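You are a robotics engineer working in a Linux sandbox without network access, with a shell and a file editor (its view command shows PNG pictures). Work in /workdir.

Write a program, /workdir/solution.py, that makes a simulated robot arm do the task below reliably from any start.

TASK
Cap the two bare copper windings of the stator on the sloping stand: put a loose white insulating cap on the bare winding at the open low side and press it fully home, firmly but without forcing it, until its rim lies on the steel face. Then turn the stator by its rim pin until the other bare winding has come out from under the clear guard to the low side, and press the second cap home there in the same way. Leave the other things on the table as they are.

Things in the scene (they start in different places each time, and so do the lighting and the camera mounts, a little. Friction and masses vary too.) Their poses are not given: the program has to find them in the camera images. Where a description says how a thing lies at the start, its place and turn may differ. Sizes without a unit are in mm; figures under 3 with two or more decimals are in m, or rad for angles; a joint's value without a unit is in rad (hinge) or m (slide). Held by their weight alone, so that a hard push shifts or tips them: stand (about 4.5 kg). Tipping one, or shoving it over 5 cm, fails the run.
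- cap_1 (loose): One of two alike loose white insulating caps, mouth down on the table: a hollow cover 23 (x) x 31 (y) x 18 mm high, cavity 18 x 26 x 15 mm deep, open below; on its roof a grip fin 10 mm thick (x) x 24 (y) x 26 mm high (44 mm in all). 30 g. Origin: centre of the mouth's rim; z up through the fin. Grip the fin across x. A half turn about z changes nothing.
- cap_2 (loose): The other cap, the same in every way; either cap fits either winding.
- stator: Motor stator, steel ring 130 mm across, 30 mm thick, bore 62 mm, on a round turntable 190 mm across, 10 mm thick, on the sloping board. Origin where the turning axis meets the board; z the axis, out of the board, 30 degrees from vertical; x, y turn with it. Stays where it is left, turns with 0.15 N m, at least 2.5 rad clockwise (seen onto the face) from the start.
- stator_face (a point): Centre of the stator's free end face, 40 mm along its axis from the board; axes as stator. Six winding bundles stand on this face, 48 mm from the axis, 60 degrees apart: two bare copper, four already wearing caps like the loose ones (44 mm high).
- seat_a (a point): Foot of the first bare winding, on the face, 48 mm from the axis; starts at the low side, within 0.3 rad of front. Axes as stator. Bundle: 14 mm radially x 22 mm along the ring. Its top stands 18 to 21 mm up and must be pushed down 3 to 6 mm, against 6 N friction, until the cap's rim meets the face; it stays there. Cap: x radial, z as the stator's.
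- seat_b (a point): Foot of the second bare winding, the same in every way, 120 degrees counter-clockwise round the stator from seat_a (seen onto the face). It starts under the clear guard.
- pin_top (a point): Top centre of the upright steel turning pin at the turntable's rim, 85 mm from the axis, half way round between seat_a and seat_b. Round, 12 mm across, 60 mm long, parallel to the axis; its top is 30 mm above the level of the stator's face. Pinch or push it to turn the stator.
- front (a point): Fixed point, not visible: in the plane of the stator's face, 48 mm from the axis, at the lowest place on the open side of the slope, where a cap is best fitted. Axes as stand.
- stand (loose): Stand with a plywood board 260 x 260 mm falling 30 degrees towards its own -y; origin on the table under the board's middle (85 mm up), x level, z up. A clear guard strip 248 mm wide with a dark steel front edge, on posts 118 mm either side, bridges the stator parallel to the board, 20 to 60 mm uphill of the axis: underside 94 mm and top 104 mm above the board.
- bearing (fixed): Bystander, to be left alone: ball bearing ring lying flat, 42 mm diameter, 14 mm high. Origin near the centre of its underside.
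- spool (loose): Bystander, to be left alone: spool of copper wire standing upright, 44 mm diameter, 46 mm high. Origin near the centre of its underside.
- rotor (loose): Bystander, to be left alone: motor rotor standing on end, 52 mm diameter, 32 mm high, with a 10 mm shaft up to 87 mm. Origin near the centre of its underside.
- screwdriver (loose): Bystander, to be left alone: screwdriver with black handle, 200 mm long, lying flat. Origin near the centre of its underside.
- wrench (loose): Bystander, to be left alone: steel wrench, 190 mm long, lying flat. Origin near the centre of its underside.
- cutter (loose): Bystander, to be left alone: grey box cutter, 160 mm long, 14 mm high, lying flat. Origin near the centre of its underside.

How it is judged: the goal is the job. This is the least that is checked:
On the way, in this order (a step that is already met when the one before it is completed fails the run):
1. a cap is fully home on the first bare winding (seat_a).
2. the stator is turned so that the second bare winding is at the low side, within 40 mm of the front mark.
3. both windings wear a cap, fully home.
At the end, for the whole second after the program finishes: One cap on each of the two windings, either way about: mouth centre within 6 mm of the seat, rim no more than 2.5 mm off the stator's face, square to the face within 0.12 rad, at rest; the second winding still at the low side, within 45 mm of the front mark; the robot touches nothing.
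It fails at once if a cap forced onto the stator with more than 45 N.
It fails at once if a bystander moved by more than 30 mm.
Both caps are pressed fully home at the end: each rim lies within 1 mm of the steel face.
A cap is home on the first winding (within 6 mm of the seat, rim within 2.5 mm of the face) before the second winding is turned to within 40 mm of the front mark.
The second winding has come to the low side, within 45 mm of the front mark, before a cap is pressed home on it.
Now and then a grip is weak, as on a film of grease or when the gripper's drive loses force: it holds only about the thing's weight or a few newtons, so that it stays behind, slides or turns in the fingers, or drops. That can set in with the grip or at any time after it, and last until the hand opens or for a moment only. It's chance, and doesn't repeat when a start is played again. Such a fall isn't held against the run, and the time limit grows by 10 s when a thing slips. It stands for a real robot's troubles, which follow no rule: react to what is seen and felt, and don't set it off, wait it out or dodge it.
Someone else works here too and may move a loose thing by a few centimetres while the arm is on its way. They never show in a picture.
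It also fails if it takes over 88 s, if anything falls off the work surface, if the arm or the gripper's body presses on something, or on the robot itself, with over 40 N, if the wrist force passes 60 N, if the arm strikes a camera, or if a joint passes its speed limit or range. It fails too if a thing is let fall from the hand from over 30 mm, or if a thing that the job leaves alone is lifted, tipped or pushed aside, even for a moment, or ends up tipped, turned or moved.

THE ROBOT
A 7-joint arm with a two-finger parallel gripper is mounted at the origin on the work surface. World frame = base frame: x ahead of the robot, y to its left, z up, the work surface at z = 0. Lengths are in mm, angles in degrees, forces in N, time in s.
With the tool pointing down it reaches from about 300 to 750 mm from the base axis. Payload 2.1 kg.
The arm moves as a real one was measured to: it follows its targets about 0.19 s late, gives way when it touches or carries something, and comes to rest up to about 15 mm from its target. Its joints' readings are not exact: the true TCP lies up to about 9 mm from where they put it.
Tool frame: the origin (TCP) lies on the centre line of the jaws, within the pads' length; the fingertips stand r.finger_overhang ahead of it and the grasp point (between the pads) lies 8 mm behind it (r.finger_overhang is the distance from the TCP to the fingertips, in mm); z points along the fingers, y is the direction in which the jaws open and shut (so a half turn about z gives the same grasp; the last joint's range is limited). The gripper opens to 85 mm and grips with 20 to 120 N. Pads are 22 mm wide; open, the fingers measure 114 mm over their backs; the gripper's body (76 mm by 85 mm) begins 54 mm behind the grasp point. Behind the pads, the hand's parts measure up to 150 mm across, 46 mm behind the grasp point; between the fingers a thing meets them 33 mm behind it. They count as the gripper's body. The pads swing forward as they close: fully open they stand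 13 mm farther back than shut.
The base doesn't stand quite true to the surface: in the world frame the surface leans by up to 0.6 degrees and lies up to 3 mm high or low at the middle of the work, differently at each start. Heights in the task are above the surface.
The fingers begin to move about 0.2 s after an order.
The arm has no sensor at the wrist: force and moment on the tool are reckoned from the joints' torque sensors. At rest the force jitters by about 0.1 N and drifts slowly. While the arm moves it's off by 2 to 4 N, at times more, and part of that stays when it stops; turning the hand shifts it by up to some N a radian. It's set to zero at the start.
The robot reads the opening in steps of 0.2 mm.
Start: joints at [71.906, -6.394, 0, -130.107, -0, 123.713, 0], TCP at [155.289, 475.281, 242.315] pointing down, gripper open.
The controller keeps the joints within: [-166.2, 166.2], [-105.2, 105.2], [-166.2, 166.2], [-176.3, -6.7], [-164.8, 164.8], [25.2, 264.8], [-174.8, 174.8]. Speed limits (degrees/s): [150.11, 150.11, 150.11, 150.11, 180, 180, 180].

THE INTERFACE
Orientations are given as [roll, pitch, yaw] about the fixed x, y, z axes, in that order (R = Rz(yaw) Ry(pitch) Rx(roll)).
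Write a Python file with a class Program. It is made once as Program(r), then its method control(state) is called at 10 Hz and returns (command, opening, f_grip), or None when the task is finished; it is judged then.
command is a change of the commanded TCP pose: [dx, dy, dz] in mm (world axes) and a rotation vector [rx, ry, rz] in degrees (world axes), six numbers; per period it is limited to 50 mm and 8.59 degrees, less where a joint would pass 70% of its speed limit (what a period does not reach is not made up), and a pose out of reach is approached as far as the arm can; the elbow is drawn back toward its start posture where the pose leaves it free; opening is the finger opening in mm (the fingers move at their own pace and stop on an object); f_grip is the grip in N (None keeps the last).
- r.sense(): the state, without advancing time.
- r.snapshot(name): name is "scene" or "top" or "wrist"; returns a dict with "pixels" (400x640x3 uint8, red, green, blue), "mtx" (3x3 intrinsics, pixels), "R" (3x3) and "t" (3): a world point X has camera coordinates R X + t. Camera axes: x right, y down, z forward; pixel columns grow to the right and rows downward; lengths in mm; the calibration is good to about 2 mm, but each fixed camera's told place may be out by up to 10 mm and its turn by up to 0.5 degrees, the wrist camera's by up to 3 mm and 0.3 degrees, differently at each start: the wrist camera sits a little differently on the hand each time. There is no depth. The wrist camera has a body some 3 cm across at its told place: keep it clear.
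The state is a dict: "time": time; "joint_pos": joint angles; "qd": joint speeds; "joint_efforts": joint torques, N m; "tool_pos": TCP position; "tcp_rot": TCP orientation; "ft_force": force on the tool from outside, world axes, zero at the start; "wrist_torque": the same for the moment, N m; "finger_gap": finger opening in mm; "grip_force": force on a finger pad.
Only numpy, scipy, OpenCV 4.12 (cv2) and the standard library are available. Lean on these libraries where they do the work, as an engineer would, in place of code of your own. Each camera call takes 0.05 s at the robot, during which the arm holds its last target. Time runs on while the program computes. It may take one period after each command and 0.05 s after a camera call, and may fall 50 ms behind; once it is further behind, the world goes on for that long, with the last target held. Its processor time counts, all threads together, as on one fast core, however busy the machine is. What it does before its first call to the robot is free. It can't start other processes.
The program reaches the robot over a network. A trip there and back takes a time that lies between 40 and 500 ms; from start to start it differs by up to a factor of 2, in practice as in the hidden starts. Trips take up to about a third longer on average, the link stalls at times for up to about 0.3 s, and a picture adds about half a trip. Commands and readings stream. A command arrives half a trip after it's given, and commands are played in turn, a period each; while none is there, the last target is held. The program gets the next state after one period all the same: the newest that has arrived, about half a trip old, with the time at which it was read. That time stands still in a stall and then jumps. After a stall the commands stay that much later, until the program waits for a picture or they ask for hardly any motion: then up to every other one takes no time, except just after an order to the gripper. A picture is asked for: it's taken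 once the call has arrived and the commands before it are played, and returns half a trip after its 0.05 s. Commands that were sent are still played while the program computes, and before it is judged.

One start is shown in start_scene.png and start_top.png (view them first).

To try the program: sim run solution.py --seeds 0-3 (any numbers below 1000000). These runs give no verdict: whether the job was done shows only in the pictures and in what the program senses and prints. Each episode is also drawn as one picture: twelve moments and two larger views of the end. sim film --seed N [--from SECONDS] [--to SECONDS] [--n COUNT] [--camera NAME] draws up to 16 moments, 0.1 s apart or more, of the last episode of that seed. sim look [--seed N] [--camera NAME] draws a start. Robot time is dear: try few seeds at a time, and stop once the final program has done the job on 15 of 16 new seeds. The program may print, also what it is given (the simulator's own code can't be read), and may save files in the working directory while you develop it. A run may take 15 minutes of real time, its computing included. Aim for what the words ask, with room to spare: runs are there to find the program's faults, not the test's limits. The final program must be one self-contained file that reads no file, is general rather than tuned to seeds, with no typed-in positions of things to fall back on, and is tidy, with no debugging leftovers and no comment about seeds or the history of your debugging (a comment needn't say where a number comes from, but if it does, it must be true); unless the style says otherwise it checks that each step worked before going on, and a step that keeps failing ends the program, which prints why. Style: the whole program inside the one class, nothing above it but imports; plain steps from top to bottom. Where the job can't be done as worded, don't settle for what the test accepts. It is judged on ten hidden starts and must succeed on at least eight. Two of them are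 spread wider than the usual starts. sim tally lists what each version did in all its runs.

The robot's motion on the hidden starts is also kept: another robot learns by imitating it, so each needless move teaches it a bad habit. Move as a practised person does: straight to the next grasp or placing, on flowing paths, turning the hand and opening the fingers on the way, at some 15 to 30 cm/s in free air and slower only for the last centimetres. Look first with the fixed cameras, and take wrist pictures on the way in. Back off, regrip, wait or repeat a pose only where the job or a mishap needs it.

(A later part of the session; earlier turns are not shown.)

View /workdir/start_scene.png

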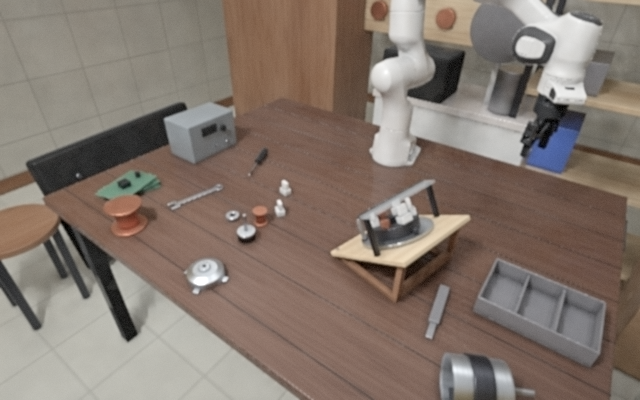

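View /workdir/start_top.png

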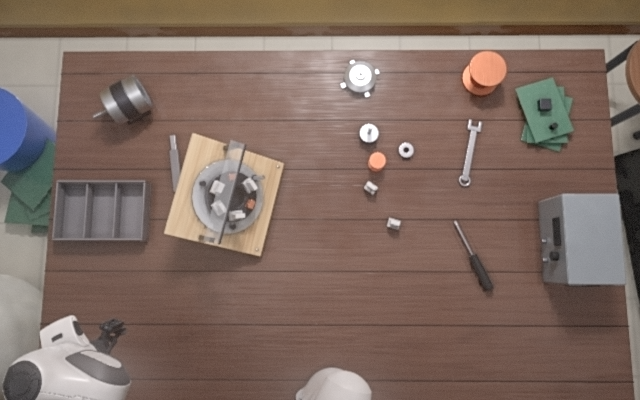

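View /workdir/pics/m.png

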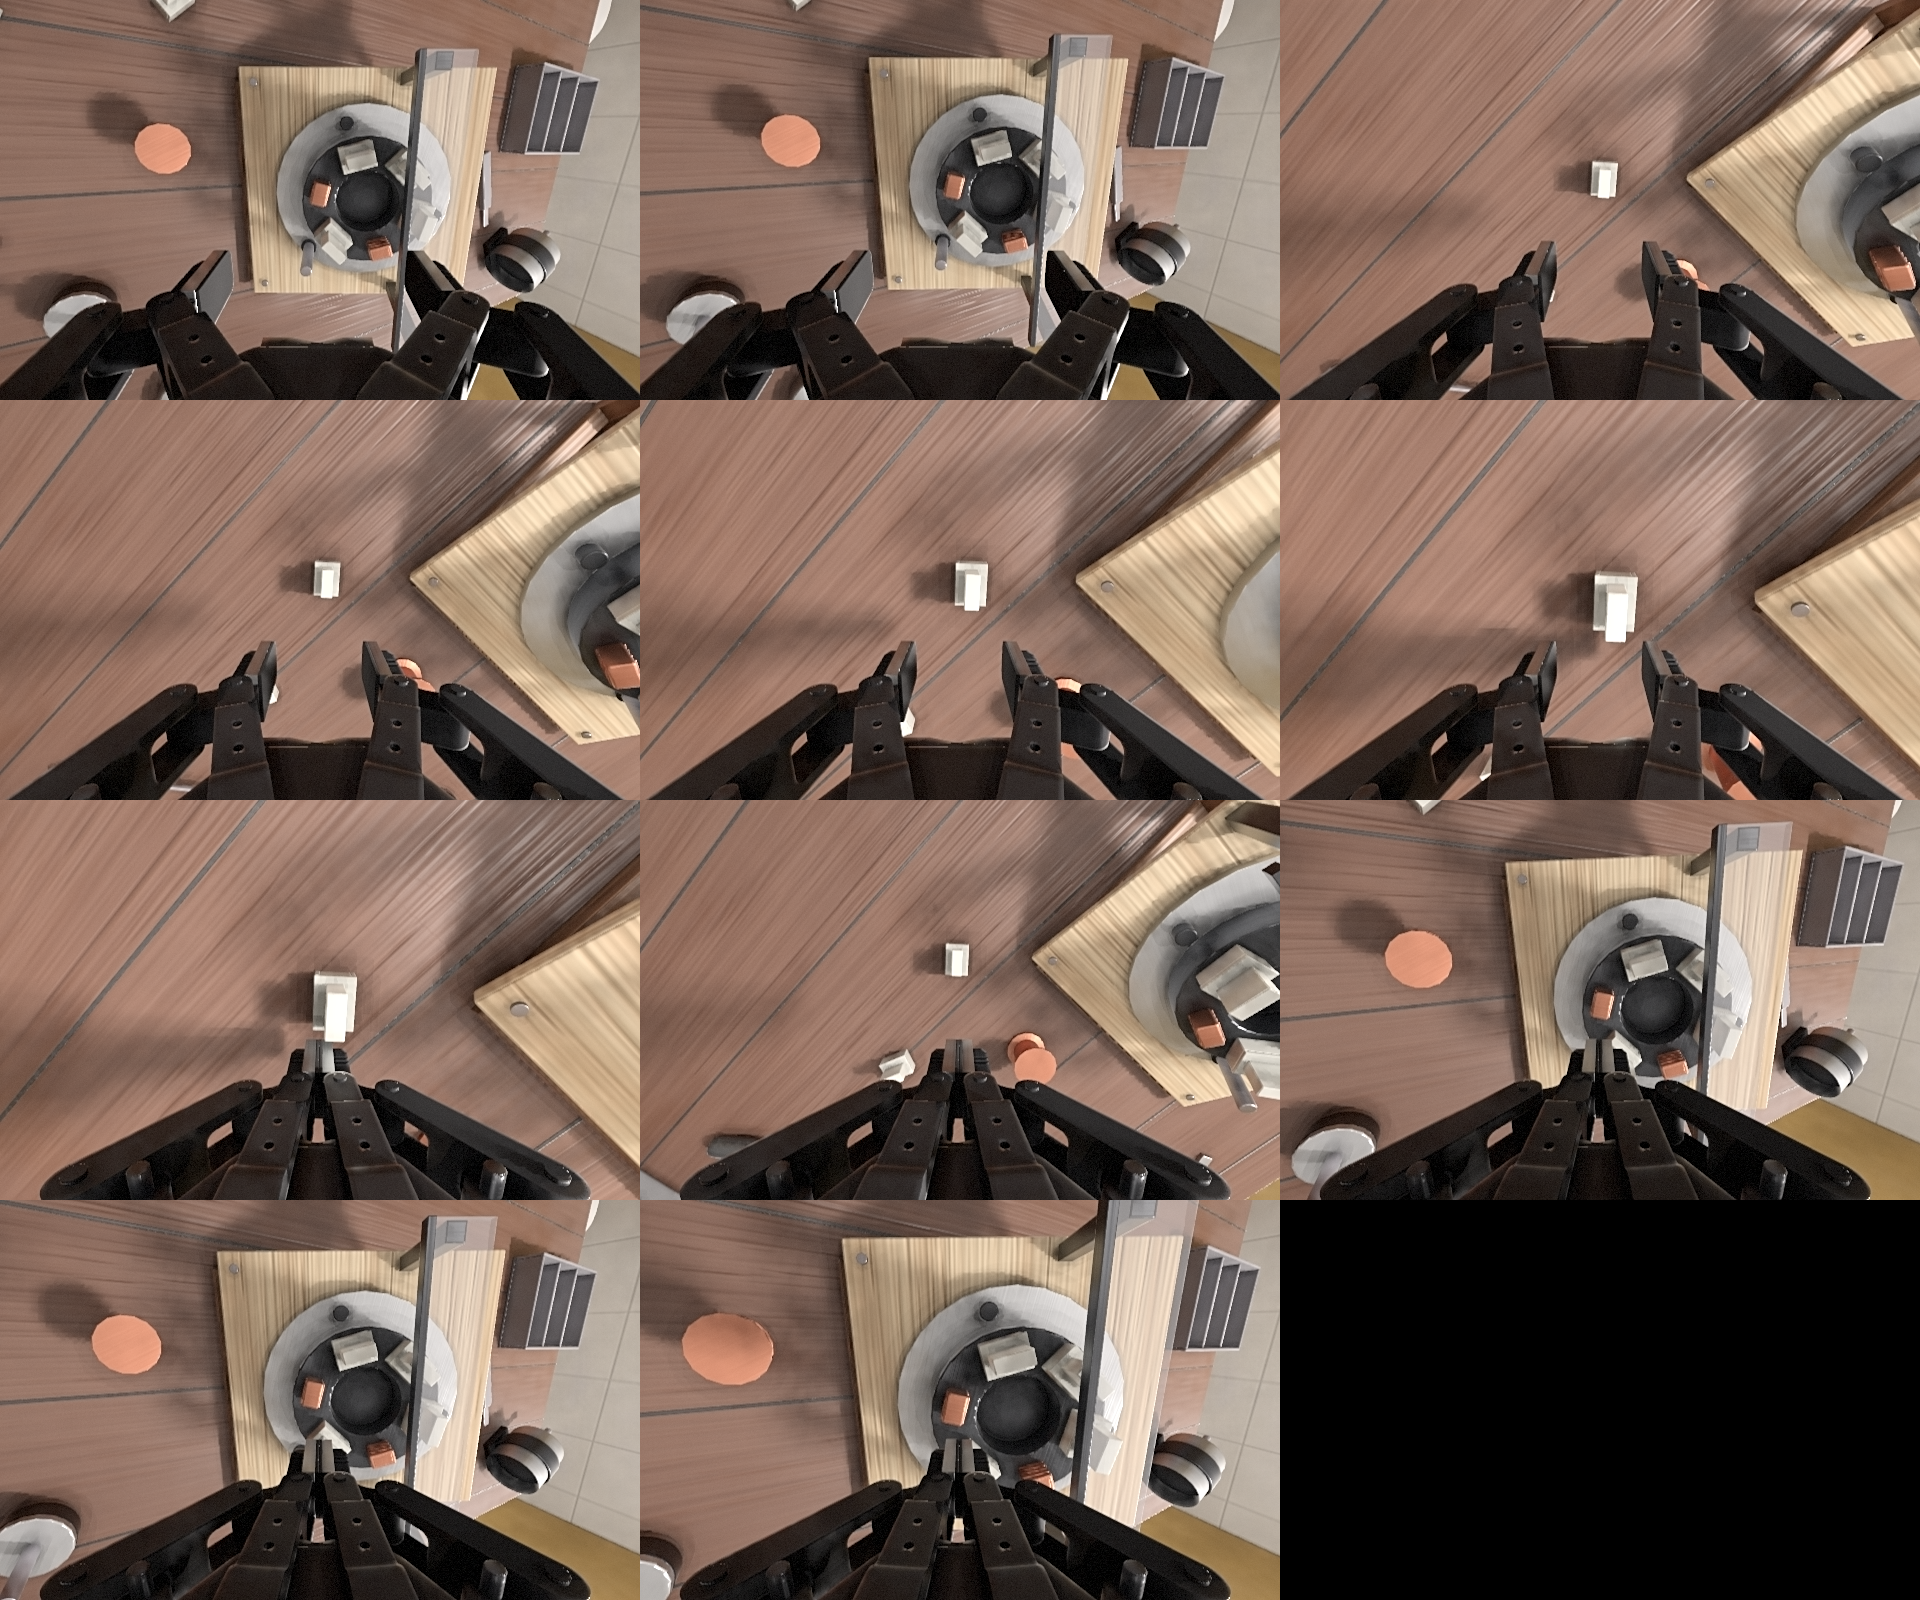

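```bash
cd /workdir; which gcc cc g++ clang; cat > dev/kin.py <<'E'
import numpy as np
DH=[(0,333,0),(0,0,-90),(0,316,90),(82.5,0,90),(-82.5,384,-90),(0,0,90),(88,0,90)]
def frames(q):
    T=np.eye(4);out=[]
    for (a,d,al),t in zip(DH,np.radians(q)):
        ca,sa=np.cos(np.radians(al)),np.sin(np.radians(al));c,s=np.cos(t),np.sin(t)
        T=T@np.array([[c,-s,0,a],[s*ca,c*ca,-sa,-sa*d],[s*sa,c*sa,ca,ca*d],[0,0,0,1]]);out.append(T)
    return out
E
cat > dev/v2.py <<'E'
import pickle,numpy as np,sys
sys.path.insert(0,'dev');from kin import *
from scipy.spatial.transform import Rotation as Ro
np.set_printoptions(precision=2,suppress=True,linewidth=200)
log,ims=pickle.load(open('data/p1_4203.pkl','rb'))
for st,cp,cR,o in log[::30]:
    T=frames(st['joint_pos'])[-1];R=Ro.from_euler('xyz',st['tcp_rot'],degrees=True).as_matrix()
    print(T[:3,:3].T@(st['tool_pos']-T[:3,3]),Ro.from_matrix(T[:3,:3].T@R).as_rotvec(degrees=True))
for (st,cp,cR,o),(s2,*_) in list(zip(log,log[1:]))[50:104]:
    print('%.2f'%st['time'],s2['joint_pos']-st['joint_pos'],st['joint_efforts'])
for im in ims[1:]:
    st=im['st'];R=Ro.from_euler('xyz',st['tcp_rot'],degrees=True).as_matrix()
    print(st['time'],R.T@(-im['R'].T@im['t']-st['tool_pos']),Ro.from_matrix(R.T@im['R'].T).as_euler('xyz',degrees=True))
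E
python3 dev/v2.py
```

```text
[  0.   -0.  269.4] [0. 0. 0.]
[  0.   -0.  269.4] [0. 0. 0.]
[ -0.   -0.  269.4] [ 0. -0.  0.]
[ -0.   -0.  269.4] [ 0. -0.  0.]
[ -0.   -0.  269.4] [ 0. -0.  0.]
[  0.   -0.  269.4] [0. 0. 0.]
[  0.   -0.  269.4] [0. 0. 0.]
5.33 [-0.61 -0.44  0.6  -0.77 -0.98  0.31  1.82] [  0.16 -27.16   2.07  20.71  -0.09   3.     0.28]
5.42 [-0.86 -0.36  0.85 -0.56 -0.61  0.22  1.35] [  0.05 -27.14   1.99  20.75  -0.09   3.06   0.19]
5.63 [-0.19 -0.02  0.18 -0.02 -0.02  0.02  0.12] [ -0.21 -27.14   1.75  20.29  -0.25   3.02   0.28]
5.73 [-0.22  0.    0.22 -0.   -0.    0.01  0.03] [ -0.38 -26.8    1.7   19.87  -0.16   2.83   0.33]
5.83 [-0.3  -0.    0.31 -0.   -0.    0.    0.01] [ -0.34 -26.88   1.75  19.82  -0.07   2.84   0.29]
5.93 [-0.29  0.    0.3   0.    0.   -0.   -0.  ] [ -0.25 -26.96   1.6   20.07  -0.04   2.88   0.36]
6.03 [-0.29 -0.    0.29 -0.    0.   -0.    0.  ] [ -0.41 -27.07   1.6   20.08  -0.06   2.96   0.3 ]
6.13 [-0.54  0.    0.54  0.   -0.    0.   -0.  ] [ -0.61 -26.98   1.38  20.11   0.01   3.02   0.31]
6.35 [-0.13  0.    0.13 -0.   -0.    0.01  0.  ] [ -0.53 -26.82   1.35  19.84   0.01   2.98   0.35]
6.45 [-0.18 -0.    0.18 -0.06  0.    0.1  -0.  ] [ -0.61 -26.76   1.42  19.77   0.1    2.89   0.32]
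6.55 [-0.21  0.    0.21 -0.24 -0.    0.37 -0.  ] [ -0.6  -26.03   1.36  19.5    0.12   2.92   0.31]
6.65 [-0.22  0.05  0.21 -0.51  0.    0.79  0.  ] [ -0.7  -24.45   1.32  19.03   0.31   2.83   0.28]
6.75 [-0.21  0.42  0.2  -0.64 -0.    1.27  0.  ] [ -0.14 -23.37   1.64  19.04   0.4    2.9    0.2 ]
6.85 [-0.2   0.96  0.2  -0.6  -0.    1.67  0.  ] [  0.21 -23.64   2.03  19.78   0.41   3.31   0.06]
6.95 [-0.19  1.39  0.2  -0.46  0.    1.81  0.  ] [  0.41 -24.17   2.11  19.42   0.65   3.18   0.15]
7.05 [-0.18  1.52  0.21 -0.25 -0.    1.65  0.  ] [  0.24 -25.27   2.01  19.25   0.88   3.12   0.05]
7.15 [-0.18  1.33  0.21 -0.06  0.    1.23 -0.  ] [ -0.17 -26.85   1.53  19.11   0.94   3.23   0.02]
7.25 [-0.13  0.65  0.14  0.   -0.    0.56 -0.  ] [  0.21 -27.54   1.91  18.68   0.93   3.08   0.02]
7.32 [-0.24  0.59  0.24 -0.   -0.    0.5  -0.  ] [  0.07 -28.62   1.71  19.59   1.02   3.27   0.04]
7.44 [-0.18  0.05  0.18  0.    0.    0.08 -0.  ] [  0.25 -28.41   1.83  19.54   0.98   3.39   0.09]
7.55 [-0.15 -0.    0.15 -0.   -0.    0.02  0.  ] [  0.15 -28.09   1.81  19.08   0.93   3.25   0.06]
7.65 [-0.16  0.    0.16  0.    0.    0.01 -0.  ] [  0.17 -27.85   1.9   19.04   0.99   3.14   0.08]
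7.75 [-0.16 -0.    0.16 -0.   -0.    0.01 -0.  ] [  0.17 -27.88   1.89  18.93   0.91   3.16  -0.05]
7.85 [-0.17 -0.    0.15  0.    0.    0.11 -0.  ] [  0.08 -27.95   1.71  19.06   0.95   3.3    0.09]
7.95 [-0.18 -0.    0.14 -0.    0.03  0.16  0.  ] [ -0.01 -27.74   1.72  18.88   1.17   3.17   0.1 ]
8.05 [-0.19  0.    0.13  0.    0.11  0.18  0.  ] [ -0.05 -27.63   1.62  19.03   1.22   3.23  -0.03]
8.15 [-0.18 -0.    0.13 -0.    0.14  0.17 -0.  ] [  0.06 -28.17   1.83  19.6    1.22   3.41  -0.08]
8.25 [-0.17 -0.    0.13  0.    0.15  0.14  0.  ] [  0.19 -28.13   1.78  19.63   1.07   3.35  -0.09]
8.35 [-0.16 -0.    0.13 -0.    0.14  0.11 -0.  ] [  0.22 -27.97   1.96  19.63   1.11   3.34  -0.18]
8.45 [-0.14  0.    0.13  0.    0.12  0.08 -0.  ] [  0.26 -28.2    1.99  19.84   1.13   3.38  -0.23]
8.55 [-0.14  0.    0.13 -0.    0.09  0.05  0.  ] [  0.14 -28.34   1.8   20.21   1.15   3.43  -0.27]
8.65 [-0.13  0.    0.13 -0.    0.06  0.02 -0.  ] [ -0.   -28.42   1.56  20.06   1.19   3.39  -0.31]
8.75 [-0.12 -0.    0.13  0.01  0.03  0.   -0.  ] [ -0.3  -28.36   1.42  20.4    1.15   3.46  -0.39]
8.85 [-0.28 -0.    0.27  0.05  0.03  0.   -0.12] [ -0.22 -28.39   1.51  20.36   1.17   3.47  -0.37]
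9.11 [-0.06  0.    0.05  0.01  0.   -0.   -0.03] [ -0.18 -28.25   1.32  20.28   1.04   3.38  -0.41]
9.21 [-0.08  0.01  0.08  0.    0.    0.   -0.  ] [ -0.24 -27.98   1.48  20.23   1.14   3.52  -0.37]
9.31 [-0.09  0.14  0.1  -0.   -0.    0.16 -0.  ] [ -0.2  -27.42   1.38  19.93   1.11   3.46  -0.37]
9.41 [-0.08  0.51  0.11 -0.    0.    0.53  0.  ] [  0.06 -26.84   1.68  19.34   1.07   3.49  -0.34]
9.51 [-0.06  0.89  0.1   0.    0.    0.85 -0.  ] [  0.05 -25.82   1.65  17.96   0.98   3.13  -0.26]
9.60 [-0.06  1.52  0.12 -0.   -0.    1.37  0.  ] [ -0.07 -26.16   1.57  17.99   0.93   3.1   -0.33]
9.71 [-0.04  1.64  0.1  -0.    0.    1.42 -0.  ] [  0.35 -26.85   1.91  17.58   0.86   3.04  -0.22]
9.81 [-0.03  1.6   0.09  0.05 -0.    1.3   0.  ] [ -0.22 -28.76   1.5   18.11   0.79   3.29  -0.27]
9.91 [-0.03  1.33  0.08  0.16  0.    0.95 -0.  ] [  0.17 -29.69   1.85  18.13   0.66   3.25  -0.18]
10.01 [-0.05  0.89  0.07  0.23  0.    0.52  0.  ] [ -0.19 -30.2    1.47  17.56   0.67   3.03  -0.1 ]
10.11 [-0.06  0.39  0.06  0.18 -0.    0.16 -0.  ] [ -0.2  -31.03   1.44  17.54   0.57   3.25  -0.13]
10.20 [-0.08  0.09  0.07  0.12 -0.    0.01  0.  ] [  0.16 -30.75   1.91  17.15   0.56   3.2   -0.09]
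10.31 [-0.07  0.    0.06  0.07  0.   -0.    0.  ] [  0.23 -30.62   2.02  17.2    0.54   3.22  -0.16]
10.41 [-0.13  0.    0.12  0.03 -0.    0.   -0.  ] [  0.06 -30.92   1.84  17.64   0.49   3.37  -0.15]
10.62 [-0.03 -0.    0.03  0.    0.   -0.   -0.  ] [  0.18 -30.84   1.93  17.83   0.43   3.38  -0.21]
10.72 [-0.04  0.    0.04  0.   -0.    0.   -0.  ] [  0.11 -30.95   1.91  17.82   0.4    3.34  -0.13]
10.82 [-0.05 -0.    0.05 -0.   -0.   -0.   -0.  ] [  0.14 -30.89   1.87  17.89   0.45   3.28  -0.18]
10.92 [-0.06  0.    0.06  0.    0.    0.    0.  ] [  0.06 -30.82   1.92  17.74   0.38   3.38  -0.16]
11.03 [-0.06 -0.    0.05  0.   -0.    0.   -0.  ] [  0.11 -30.86   1.78  17.8    0.33   3.38  -0.17]
11.12 [-0.05  0.    0.05 -0.   -0.   -0.    0.  ] [  0.13 -30.82   1.9   17.74   0.34   3.36  -0.17]
2.7083 [ -71.45   -3.76 -132.76] [-15.76  -0.18 -90.15]
3.425 [ -69.28   -2.21 -132.84] [-15.94  -0.04 -90.07]
5.5333 [ -68.13   -1.98 -133.14] [-15.74   0.17 -90.38]
6.25 [ -69.01   -1.75 -132.72] [-15.81   0.05 -90.05]
9.0 [ -69.08   -1.71 -132.66] [-15.82   0.03 -90.02]
10.525 [ -69.09   -1.68 -132.67] [-15.82   0.02 -90.05]
11.6417 [ -68.99   -1.73 -132.74] [-15.83   0.03 -90.05]
12.9583 [ -68.19   -2.2  -128.87] [-15.79  -0.   -90.05]
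15.0667 [ -70.79   -2.47 -132.82] [-15.91  -0.16 -89.72]
16.7917 [ -69.02   -1.63 -132.73] [-15.82  -0.01 -90.04]
19.5083 [ -68.49   -1.28 -132.02] [-15.79   0.06 -90.03]
which: no gcc in (/usr/local/sbin:/usr/local/bin:/usr/sbin:/usr/bin:/sbin:/bin)
which: no cc in (/usr/local/sbin:/usr/local/bin:/usr/sbin:/usr/bin:/sbin:/bin)
which: no g++ in (/usr/local/sbin:/usr/local/bin:/usr/sbin:/usr/bin:/sbin:/bin)
which: no clang in (/usr/local/sbin:/usr/local/bin:/usr/sbin:/usr/bin:/sbin:/bin)
```

```bash
cd /workdir; cat > dev/arm.py <<'E'
import pickle,numpy as np,sys
sys.path.insert(0,'dev');from kin import *
from scipy.spatial.transform import Rotation as Ro
from scipy.optimize import least_squares
np.set_printoptions(precision=2,suppress=True,linewidth=200)
Q0=np.array([71.906,-6.394,0,-130.107,0,123.713,0])
MASS=[4.97,0.65,3.23,3.59,1.23,1.67,0.74+1.1]
COM=np.array([[3.9,2.1,-47.6],[-3.1,-28.7,3.5],[27.5,39.3,-66.5],[-53.2,104.4,27.5],[-12,41,-38.4],[60,-14,-10.5],[4,-2,130]])/1000
IN=[0.02,0.015,0.03,0.025,0.025,0.004,0.008]
def fk(q):
    F=frames(q);p=F[-1][:3,3]+269.4*F[-1][:3,2]
    J=np.array([np.r_[np.cross(f[:3,2],p-f[:3,3])/1000,f[:3,2]] for f in F]).T
    return p,F[-1][:3,:3],J
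def mass(q):
    F=frames(q);M=np.zeros((7,7))
    for i in range(7):
        c=F[i][:3,3]/1000+F[i][:3,:3]@COM[i]
        Jv=np.array([np.cross(f[:3,2],c-f[:3,3]/1000)*(j<=i) for j,f in enumerate(F)]).T
        Jw=np.array([f[:3,2]*(j<=i) for j,f in enumerate(F)]).T
        M+=MASS[i]*Jv.T@Jv+IN[i]*Jw.T@Jw
    return M
def ik(q,p,R,g):
    q=q.copy()
    for it in range(4):
        a,B,J=fk(q);e=np.r_[(p-a)/1000,Ro.from_matrix(R@B.T).as_rotvec()];Ji=np.linalg.pinv(J)
        q+=np.degrees(Ji@e)+(g*(np.eye(7)-Ji@J)@(Q0-q) if it==0 else 0)
    return q
def prep(log,g):
    t=np.array([l[0]['time'] for l in log]);q=np.array([l[0]['joint_pos'] for l in log])
    qd=[];c=q[0]
    for l in log: c=ik(c,l[1],l[2],g);qd.append(c)
    return t,q,np.array(qd)
if __name__=='__main__':
  log,ims=pickle.load(open('data/p1_4203.pkl','rb'))
  for g in (0.02,0.03,0.04,0.05,0.06,0.1):
    t,q,qd=prep(log,g);print(g,np.sqrt(np.mean((q[4:]-qd[:-4])**2,0)))
  t,q,qd=prep(log,0.04)
  for i in range(28,len(t),4): print(t[i],q[i]-qd[i-4],q[i]-q[i-1])
E
python3 dev/arm.py
```

```text
0.02 [33.49  3.44 34.84  1.81 11.69  4.83  8.03]
0.03 [31.77  3.08 32.94  1.75 11.09  4.45  7.69]
0.04 [30.95  2.89 31.99  1.72 10.83  4.22  7.55]
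0.05 [30.51  2.77 31.44  1.69 10.69  4.05  7.5 ]
0.06 [30.26  2.69 31.1   1.67 10.6   3.92  7.47]
0.1 [29.84  2.51 30.51  1.63 10.46  3.65  7.42]
3.0083 [-9.44 -3.92 12.36 -2.52 -4.9   5.26  1.87] [-0.97 -0.    1.14  0.2  -0.    0.    0.21]
3.525 [-13.    -2.89  15.83  -1.54  -5.04   4.32   2.19] [-2.5  -0.02  2.69  0.32 -0.78  0.    0.44]
3.925 [-14.14  -2.43  16.81  -1.01  -5.58   3.79   3.27] [-0.83 -0.28  0.98 -0.21 -0.74  0.55  1.02]
4.325 [-18.2   -1.54  20.01  -0.7   -6.19   4.     5.46] [-0.   -2.08  0.47 -3.41 -1.97  3.05  3.58]
4.725 [-24.77   0.4   24.99  -0.18  -3.94   1.19   4.88] [-0.   -2.49  0.42 -4.14 -3.55  3.11  6.23]
5.125 [-27.09   2.44  27.4    0.32   2.78  -0.8   -0.83] [-0.79 -1.29  0.83 -2.29 -2.9   1.19  4.94]
5.6333 [-27.65   2.61  28.32   0.47   6.7   -0.64  -4.73] [-0.86 -0.36  0.85 -0.56 -0.61  0.22  1.35]
6.0333 [-28.45   2.7   29.14   0.67   7.16  -0.66  -5.32] [-0.29  0.    0.3   0.    0.   -0.   -0.  ]
6.55 [-29.55   2.7   30.24   0.6    7.15  -0.56  -5.31] [-0.18 -0.    0.18 -0.06  0.    0.1  -0.  ]
6.95 [-31.02   1.16  31.71  -0.58   4.8    0.22  -3.55] [-0.2   0.96  0.2  -0.6  -0.    1.67  0.  ]
7.3167 [-33.05  -0.65  33.14  -0.36  -2.34  -0.83   1.63] [-0.13  0.65  0.14  0.   -0.    0.56 -0.  ]
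7.75 [-34.41  -0.71  34.37  -0.32  -3.24  -0.78   2.29] [-0.16  0.    0.16  0.    0.    0.01 -0.  ]
8.15 [-35.57  -0.85  35.48  -0.45  -3.73  -0.64   2.71] [-0.19  0.    0.13  0.    0.11  0.18  0.  ]
8.55 [-36.54  -1.13  36.44  -0.71  -4.32  -0.57   3.52] [-0.14  0.    0.13  0.    0.12  0.08 -0.  ]
9.1083 [-37.55  -1.39  37.46  -0.91  -4.82  -0.46   4.15] [-0.28 -0.    0.27  0.05  0.03  0.   -0.12]
9.5083 [-38.17  -1.53  37.96  -1.06  -5.88  -0.07   5.09] [-0.08  0.51  0.11 -0.    0.    0.53  0.  ]
9.9083 [-37.26  -3.06  35.46  -1.73 -15.55   1.12  11.84] [-0.03  1.6   0.09  0.05 -0.    1.3   0.  ]
10.3083 [-36.26  -3.87  33.53  -1.73 -20.32   1.14  15.15] [-0.08  0.09  0.07  0.12 -0.    0.01  0.  ]
10.825 [-36.96  -3.95  34.17  -1.64 -20.6    1.18  15.35] [-0.04  0.    0.04  0.   -0.    0.   -0.  ]
11.225 [-37.53  -4.02  34.69  -1.66 -20.84   1.22  15.52] [-0.05  0.    0.05 -0.   -0.   -0.    0.  ]
11.7417 [-38.07  -4.09  35.19  -1.67 -21.04   1.26  15.67] [-0.09 -0.    0.08 -0.   -0.    0.   -0.  ]
12.1417 [-39.14  -3.62  36.52  -1.17 -19.73   1.71  14.72] [-0.02 -0.43  0.02  0.17 -0.   -0.17 -0.  ]
12.5417 [-45.3    0.13  45.79   0.84   0.87  -0.69  -0.06] [-0.05 -3.44  0.03  0.61  0.   -3.9  -0.  ]
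13.0583 [-42.56   2.75  42.93  -0.88  11.99   1.67  -8.36] [-0.08 -1.29  0.08  0.07  0.   -1.3  -0.  ]
13.4583 [-41.28   3.    41.57  -1.32  11.44   2.35  -8.45] [ 0.    0.01  0.01  0.04  0.03  0.   -0.74]
13.8583 [-43.96   1.81  44.07  -1.1    9.18   1.28  -8.27] [ 0.18  1.33  0.    1.55  2.88 -0.28 -4.82]
14.2583 [-46.16  -2.14  47.11  -1.14  -2.65   1.78   0.32] [ 0.    2.81 -0.    3.51  3.36 -2.12 -6.41]
14.6583 [-37.3   -5.32  41.21  -2.62 -11.86   7.     6.98] [-0.52  2.4   0.58  3.07  1.17 -1.96 -3.15]
15.175 [-32.94  -5.05  38.08  -3.15 -14.09   9.08   8.45] [-0.78  0.97  0.78  1.32  0.05 -0.71 -0.78]
15.575 [-31.55  -4.78  36.48  -3.35 -13.37   8.78   8.25] [-0.24 -0.    0.26  0.    0.   -0.    0.  ]
15.975 [-30.71  -4.49  35.54  -3.34 -13.03   8.38   8.  ] [-0.35  0.18  0.26  0.36 -0.   -0.38 -0.09]
16.375 [-29.78  -4.2   34.75  -3.46 -13.02   8.58   7.93] [-0.25  0.17  0.24  0.23  0.   -0.14 -0.03]
16.8917 [-29.44  -3.91  34.4   -3.46 -12.72   8.5    7.78] [-0.32  0.01  0.36  0.   -0.   -0.    0.  ]
17.2917 [-29.04  -3.42  33.91  -3.14 -12.4    7.94   7.61] [-0.05  0.21  0.21 -0.   -0.   -0.   -0.  ]
17.6917 [-29.1   -2.41  33.55  -1.83 -13.39   6.39   8.17] [ 0.    0.49  0.36 -0.25  0.    0.69 -0.03]
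18.0917 [-28.84  -2.24  32.92  -1.45 -13.81   5.95   8.38] [-0.   -0.    0.02 -0.   -0.    0.05  0.  ]
18.4917 [-28.52  -2.14  32.59  -1.53 -13.56   6.32   8.25] [-0.06  0.    0.1  -0.1   0.    0.37 -0.  ]
18.8917 [-28.86  -1.16  32.66  -0.71 -13.51   5.86   8.2 ] [-0.02 -0.    0.08 -0.22 -0.    0.43  0.  ]
19.2917 [-29.22  -0.55  32.78  -0.12 -13.26   5.38   8.01] [-0.05 -0.19  0.05 -0.17  0.    0.06 -0.  ]
```

```bash
cd /workdir; cat > dev/v3.py <<'E'
import sys;sys.path.insert(0,'dev')
from arm import *
log,ims=pickle.load(open('data/p1_4203.pkl','rb'))
t,q,qd=prep(log,0.04)
for i in range(4,len(t),5): print(t[i],q[i],qd[i-4])
E
python3 dev/v3.py
```

```text
0.4917 [  71.89   -6.29   -0.12 -130.21   -0.    123.72   -0.  ] [  71.88   -6.33   -0.03 -130.19    0.02  123.74   -0.01]
0.9917 [  67.21  -11.09   -5.88 -136.55    1.41  125.63   -2.25] [  68.45  -12.35   -4.23 -137.31    2.05  126.36   -2.45]
1.4917 [  51.92  -19.07  -23.72 -144.05    6.3   127.21  -15.61] [  55.89  -21.53  -21.42 -146.47    5.49  128.66  -13.04]
1.9917 [  38.13   -4.06  -41.4  -129.37   25.49  119.82  -33.3 ] [  47.31   -4.03  -46.76 -129.16   22.93  119.9   -32.18]
2.4917 [  20.38   17.88  -38.13 -107.48   39.4   106.93  -37.53] [  28.56   22.05  -48.05 -105.02   44.18  102.04  -40.23]
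3.1083 [  11.11   20.24  -29.44 -103.38   39.64  105.89  -36.67] [  21.     23.86  -42.23 -101.07   44.22  100.89  -38.54]
3.725 [   4.57   20.07  -22.29 -102.66   37.55  105.89  -35.35] [  17.75   22.73  -38.21 -101.25   42.57  101.93  -37.64]
4.225 [   1.73   16.16  -18.21 -108.52   32.47  112.32  -27.33] [  18.56   17.97  -37.18 -107.76   38.64  108.16  -32.32]
4.725 [   1.72    4.02  -15.94 -128.4    18.49  128.64   -2.3 ] [  26.49    3.62  -40.93 -128.22   22.43  127.45   -7.18]
5.225 [  -1.08   -4.11  -12.31 -142.49    2.55  137.16   25.03] [  26.     -6.72  -39.83 -142.89   -1.67  138.     27.32]
5.825 [  -3.7    -5.63   -9.75 -145.06   -0.69  138.24   31.2 ] [  24.18   -8.33  -38.31 -145.72   -7.85  138.9    36.53]
6.45 [  -5.25   -5.63   -8.19 -145.06   -0.69  138.24   31.21] [  24.13   -8.33  -38.26 -145.72   -7.84  138.9    36.52]
6.95 [  -6.27   -4.18   -7.18 -147.11   -0.69  142.45   31.21] [  24.75   -5.35  -38.89 -146.53   -5.48  142.23   34.76]
7.4417 [  -7.18    1.29   -6.18 -147.87   -0.69  148.21   31.21] [  26.27    1.93  -39.63 -147.55    2.39  149.02   29.05]
7.95 [  -8.02    1.33   -5.38 -147.87   -0.69  148.43   31.21] [  27.      2.05  -40.34 -147.56    2.58  149.09   28.91]
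8.45 [  -8.89    1.33   -4.71 -147.87   -0.11  149.2    31.21] [  27.43    2.39  -40.93 -147.23    4.07  149.79   27.89]
9.1083 [  -9.69    1.33   -3.92 -147.82    0.22  149.35   31.1 ] [  27.86    2.72  -41.37 -146.91    5.03  149.81   26.94]
9.6 [ -10.06    2.88   -3.47 -147.81    0.22  150.89   31.06] [  28.18    4.74  -41.27 -146.7     7.69  150.8    24.86]
10.1083 [ -10.26    9.85   -3.03 -147.38    0.22  156.44   31.06] [  25.98   13.55  -36.73 -145.49   19.61  155.2    16.56]
10.725 [ -10.63   10.33   -2.68 -146.97    0.22  156.61   31.07] [  26.19   14.27  -36.71 -145.33   20.75  155.43   15.76]
11.225 [ -10.88   10.33   -2.43 -146.97    0.22  156.61   31.06] [  26.65   14.36  -37.13 -145.31   21.06  155.38   15.54]
11.8417 [ -11.14   10.33   -2.18 -146.97    0.22  156.61   31.06] [  27.01   14.43  -37.46 -145.3    21.3   155.34   15.37]
12.3417 [ -11.24    6.19   -2.1  -145.94    0.22  152.12   31.06] [  31.29    8.48  -43.36 -145.96   12.29  151.6    21.83]
12.8417 [ -11.49   -8.16   -1.91 -143.44    0.22  136.13   31.06] [  31.7   -10.85  -45.67 -143.1   -10.97  134.94   38.78]
13.4583 [ -11.6    -9.44   -1.77 -143.34    0.25  134.75   30.22] [  29.68  -12.44  -43.34 -142.02  -11.19  132.4    38.67]
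13.9583 [ -11.11   -4.85   -1.78 -137.72   11.07  133.76   11.24] [  34.04   -6.14  -47.13 -136.78    3.73  132.89   18.24]
14.4583 [ -10.82    7.72   -1.79 -122.08   25.76  124.54  -16.84] [  31.12   12.08  -46.11 -120.23   34.3   120.09  -21.42]
14.9583 [ -13.32   17.51    0.89 -109.51   30.    116.71  -29.04] [  19.93   22.97  -37.43 -106.01   43.93  107.59  -37.57]
15.575 [ -14.9    18.52    2.55 -108.02   30.05  115.9   -29.89] [  16.65   23.3   -33.93 -104.67   43.42  107.12  -38.15]
16.075 [ -16.5    19.09    3.87 -106.84   30.05  114.56  -30.18] [  13.95   23.52  -31.44 -103.47   43.1   106.13  -38.16]
16.575 [ -17.78   19.9     5.07 -105.73   30.05  113.8   -30.35] [  11.7    23.95  -29.4  -102.25   42.96  105.2   -38.23]
17.1917 [ -18.55   20.04    6.01 -105.69   30.05  113.8   -30.35] [  10.56   23.64  -27.99 -102.39   42.44  105.58  -37.95]
17.6917 [ -18.61   22.14    7.52 -106.12   30.05  115.16  -30.38] [  10.49   24.55  -26.04 -104.29   43.43  108.77  -38.56]
18.1917 [ -18.63   22.79    8.09 -106.52   30.05  116.26  -30.43] [  10.08   25.    -24.7  -105.08   43.79  110.33  -38.77]
18.6917 [ -18.86   22.79    8.53 -107.09   30.05  117.83  -30.43] [   9.83   24.42  -24.09 -106.     43.59  111.73  -38.66]
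19.1917 [ -19.01   22.64    8.9  -108.05   30.05  119.45  -30.43] [  10.13   23.24  -23.85 -107.86   43.39  113.96  -38.5 ]
```

```bash
cd /workdir; cat > dev/v3.py <<'E'
import sys;sys.path.insert(0,'dev')
import arm
from arm import *
log,ims=pickle.load(open('data/p1_4203.pkl','rb'))
for w in ([0,1,1,1,1,1,0],[0,1,1,1,1,1,1],[0,0,1,0,0,0,0],[0,0,1,0,1,0,0]):
  for g in (0.03,0.05,0.1):
    def ik(q,p,R,g):
        q=q.copy()
        for it in range(4):
            a,B,J=fk(q);e=np.r_[(p-a)/1000,Ro.from_matrix(R@B.T).as_rotvec()];Ji=np.linalg.pinv(J)
            q+=np.degrees(Ji@e)+(g*(np.eye(7)-Ji@J)@(w*(Q0-q)) if it==0 else 0)
        return q
    arm.ik=ik
    t,q,qd=prep(log,g);print(w,g,np.sqrt(np.mean((q[4:]-qd[:-4])**2,0)))
E
python3 dev/v3.py
```

```text
[0, 1, 1, 1, 1, 1, 0] 0.03 [ 9.61  1.22 10.04  1.28  3.17  1.84  2.56]
[0, 1, 1, 1, 1, 1, 0] 0.05 [2.51 0.94 2.72 1.19 1.34 1.34 1.46]
[0, 1, 1, 1, 1, 1, 0] 0.1 [4.75 0.89 4.84 1.12 1.14 1.   1.19]
[0, 1, 1, 1, 1, 1, 1] 0.03 [8.88 1.19 9.25 1.27 3.02 1.79 2.48]
[0, 1, 1, 1, 1, 1, 1] 0.05 [2.53 0.94 2.62 1.19 1.37 1.31 1.47]
[0, 1, 1, 1, 1, 1, 1] 0.1 [6.4  0.93 6.59 1.11 1.63 1.02 1.42]
[0, 0, 1, 0, 0, 0, 0] 0.03 [14.24  1.49 14.9   1.34  4.56  2.3   3.41]
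[0, 0, 1, 0, 0, 0, 0] 0.05 [6.69 1.06 7.25 1.25 2.54 1.71 2.11]
[0, 0, 1, 0, 0, 0, 0] 0.1 [2.89 0.83 3.31 1.18 1.61 1.28 1.5 ]
[0, 0, 1, 0, 1, 0, 0] 0.03 [11.32  1.33 11.81  1.3   3.61  1.99  2.83]
[0, 0, 1, 0, 1, 0, 0] 0.05 [3.92 0.98 4.23 1.21 1.65 1.44 1.62]
[0, 0, 1, 0, 1, 0, 0] 0.1 [3.64 0.86 3.64 1.14 0.93 1.03 1.14]
```

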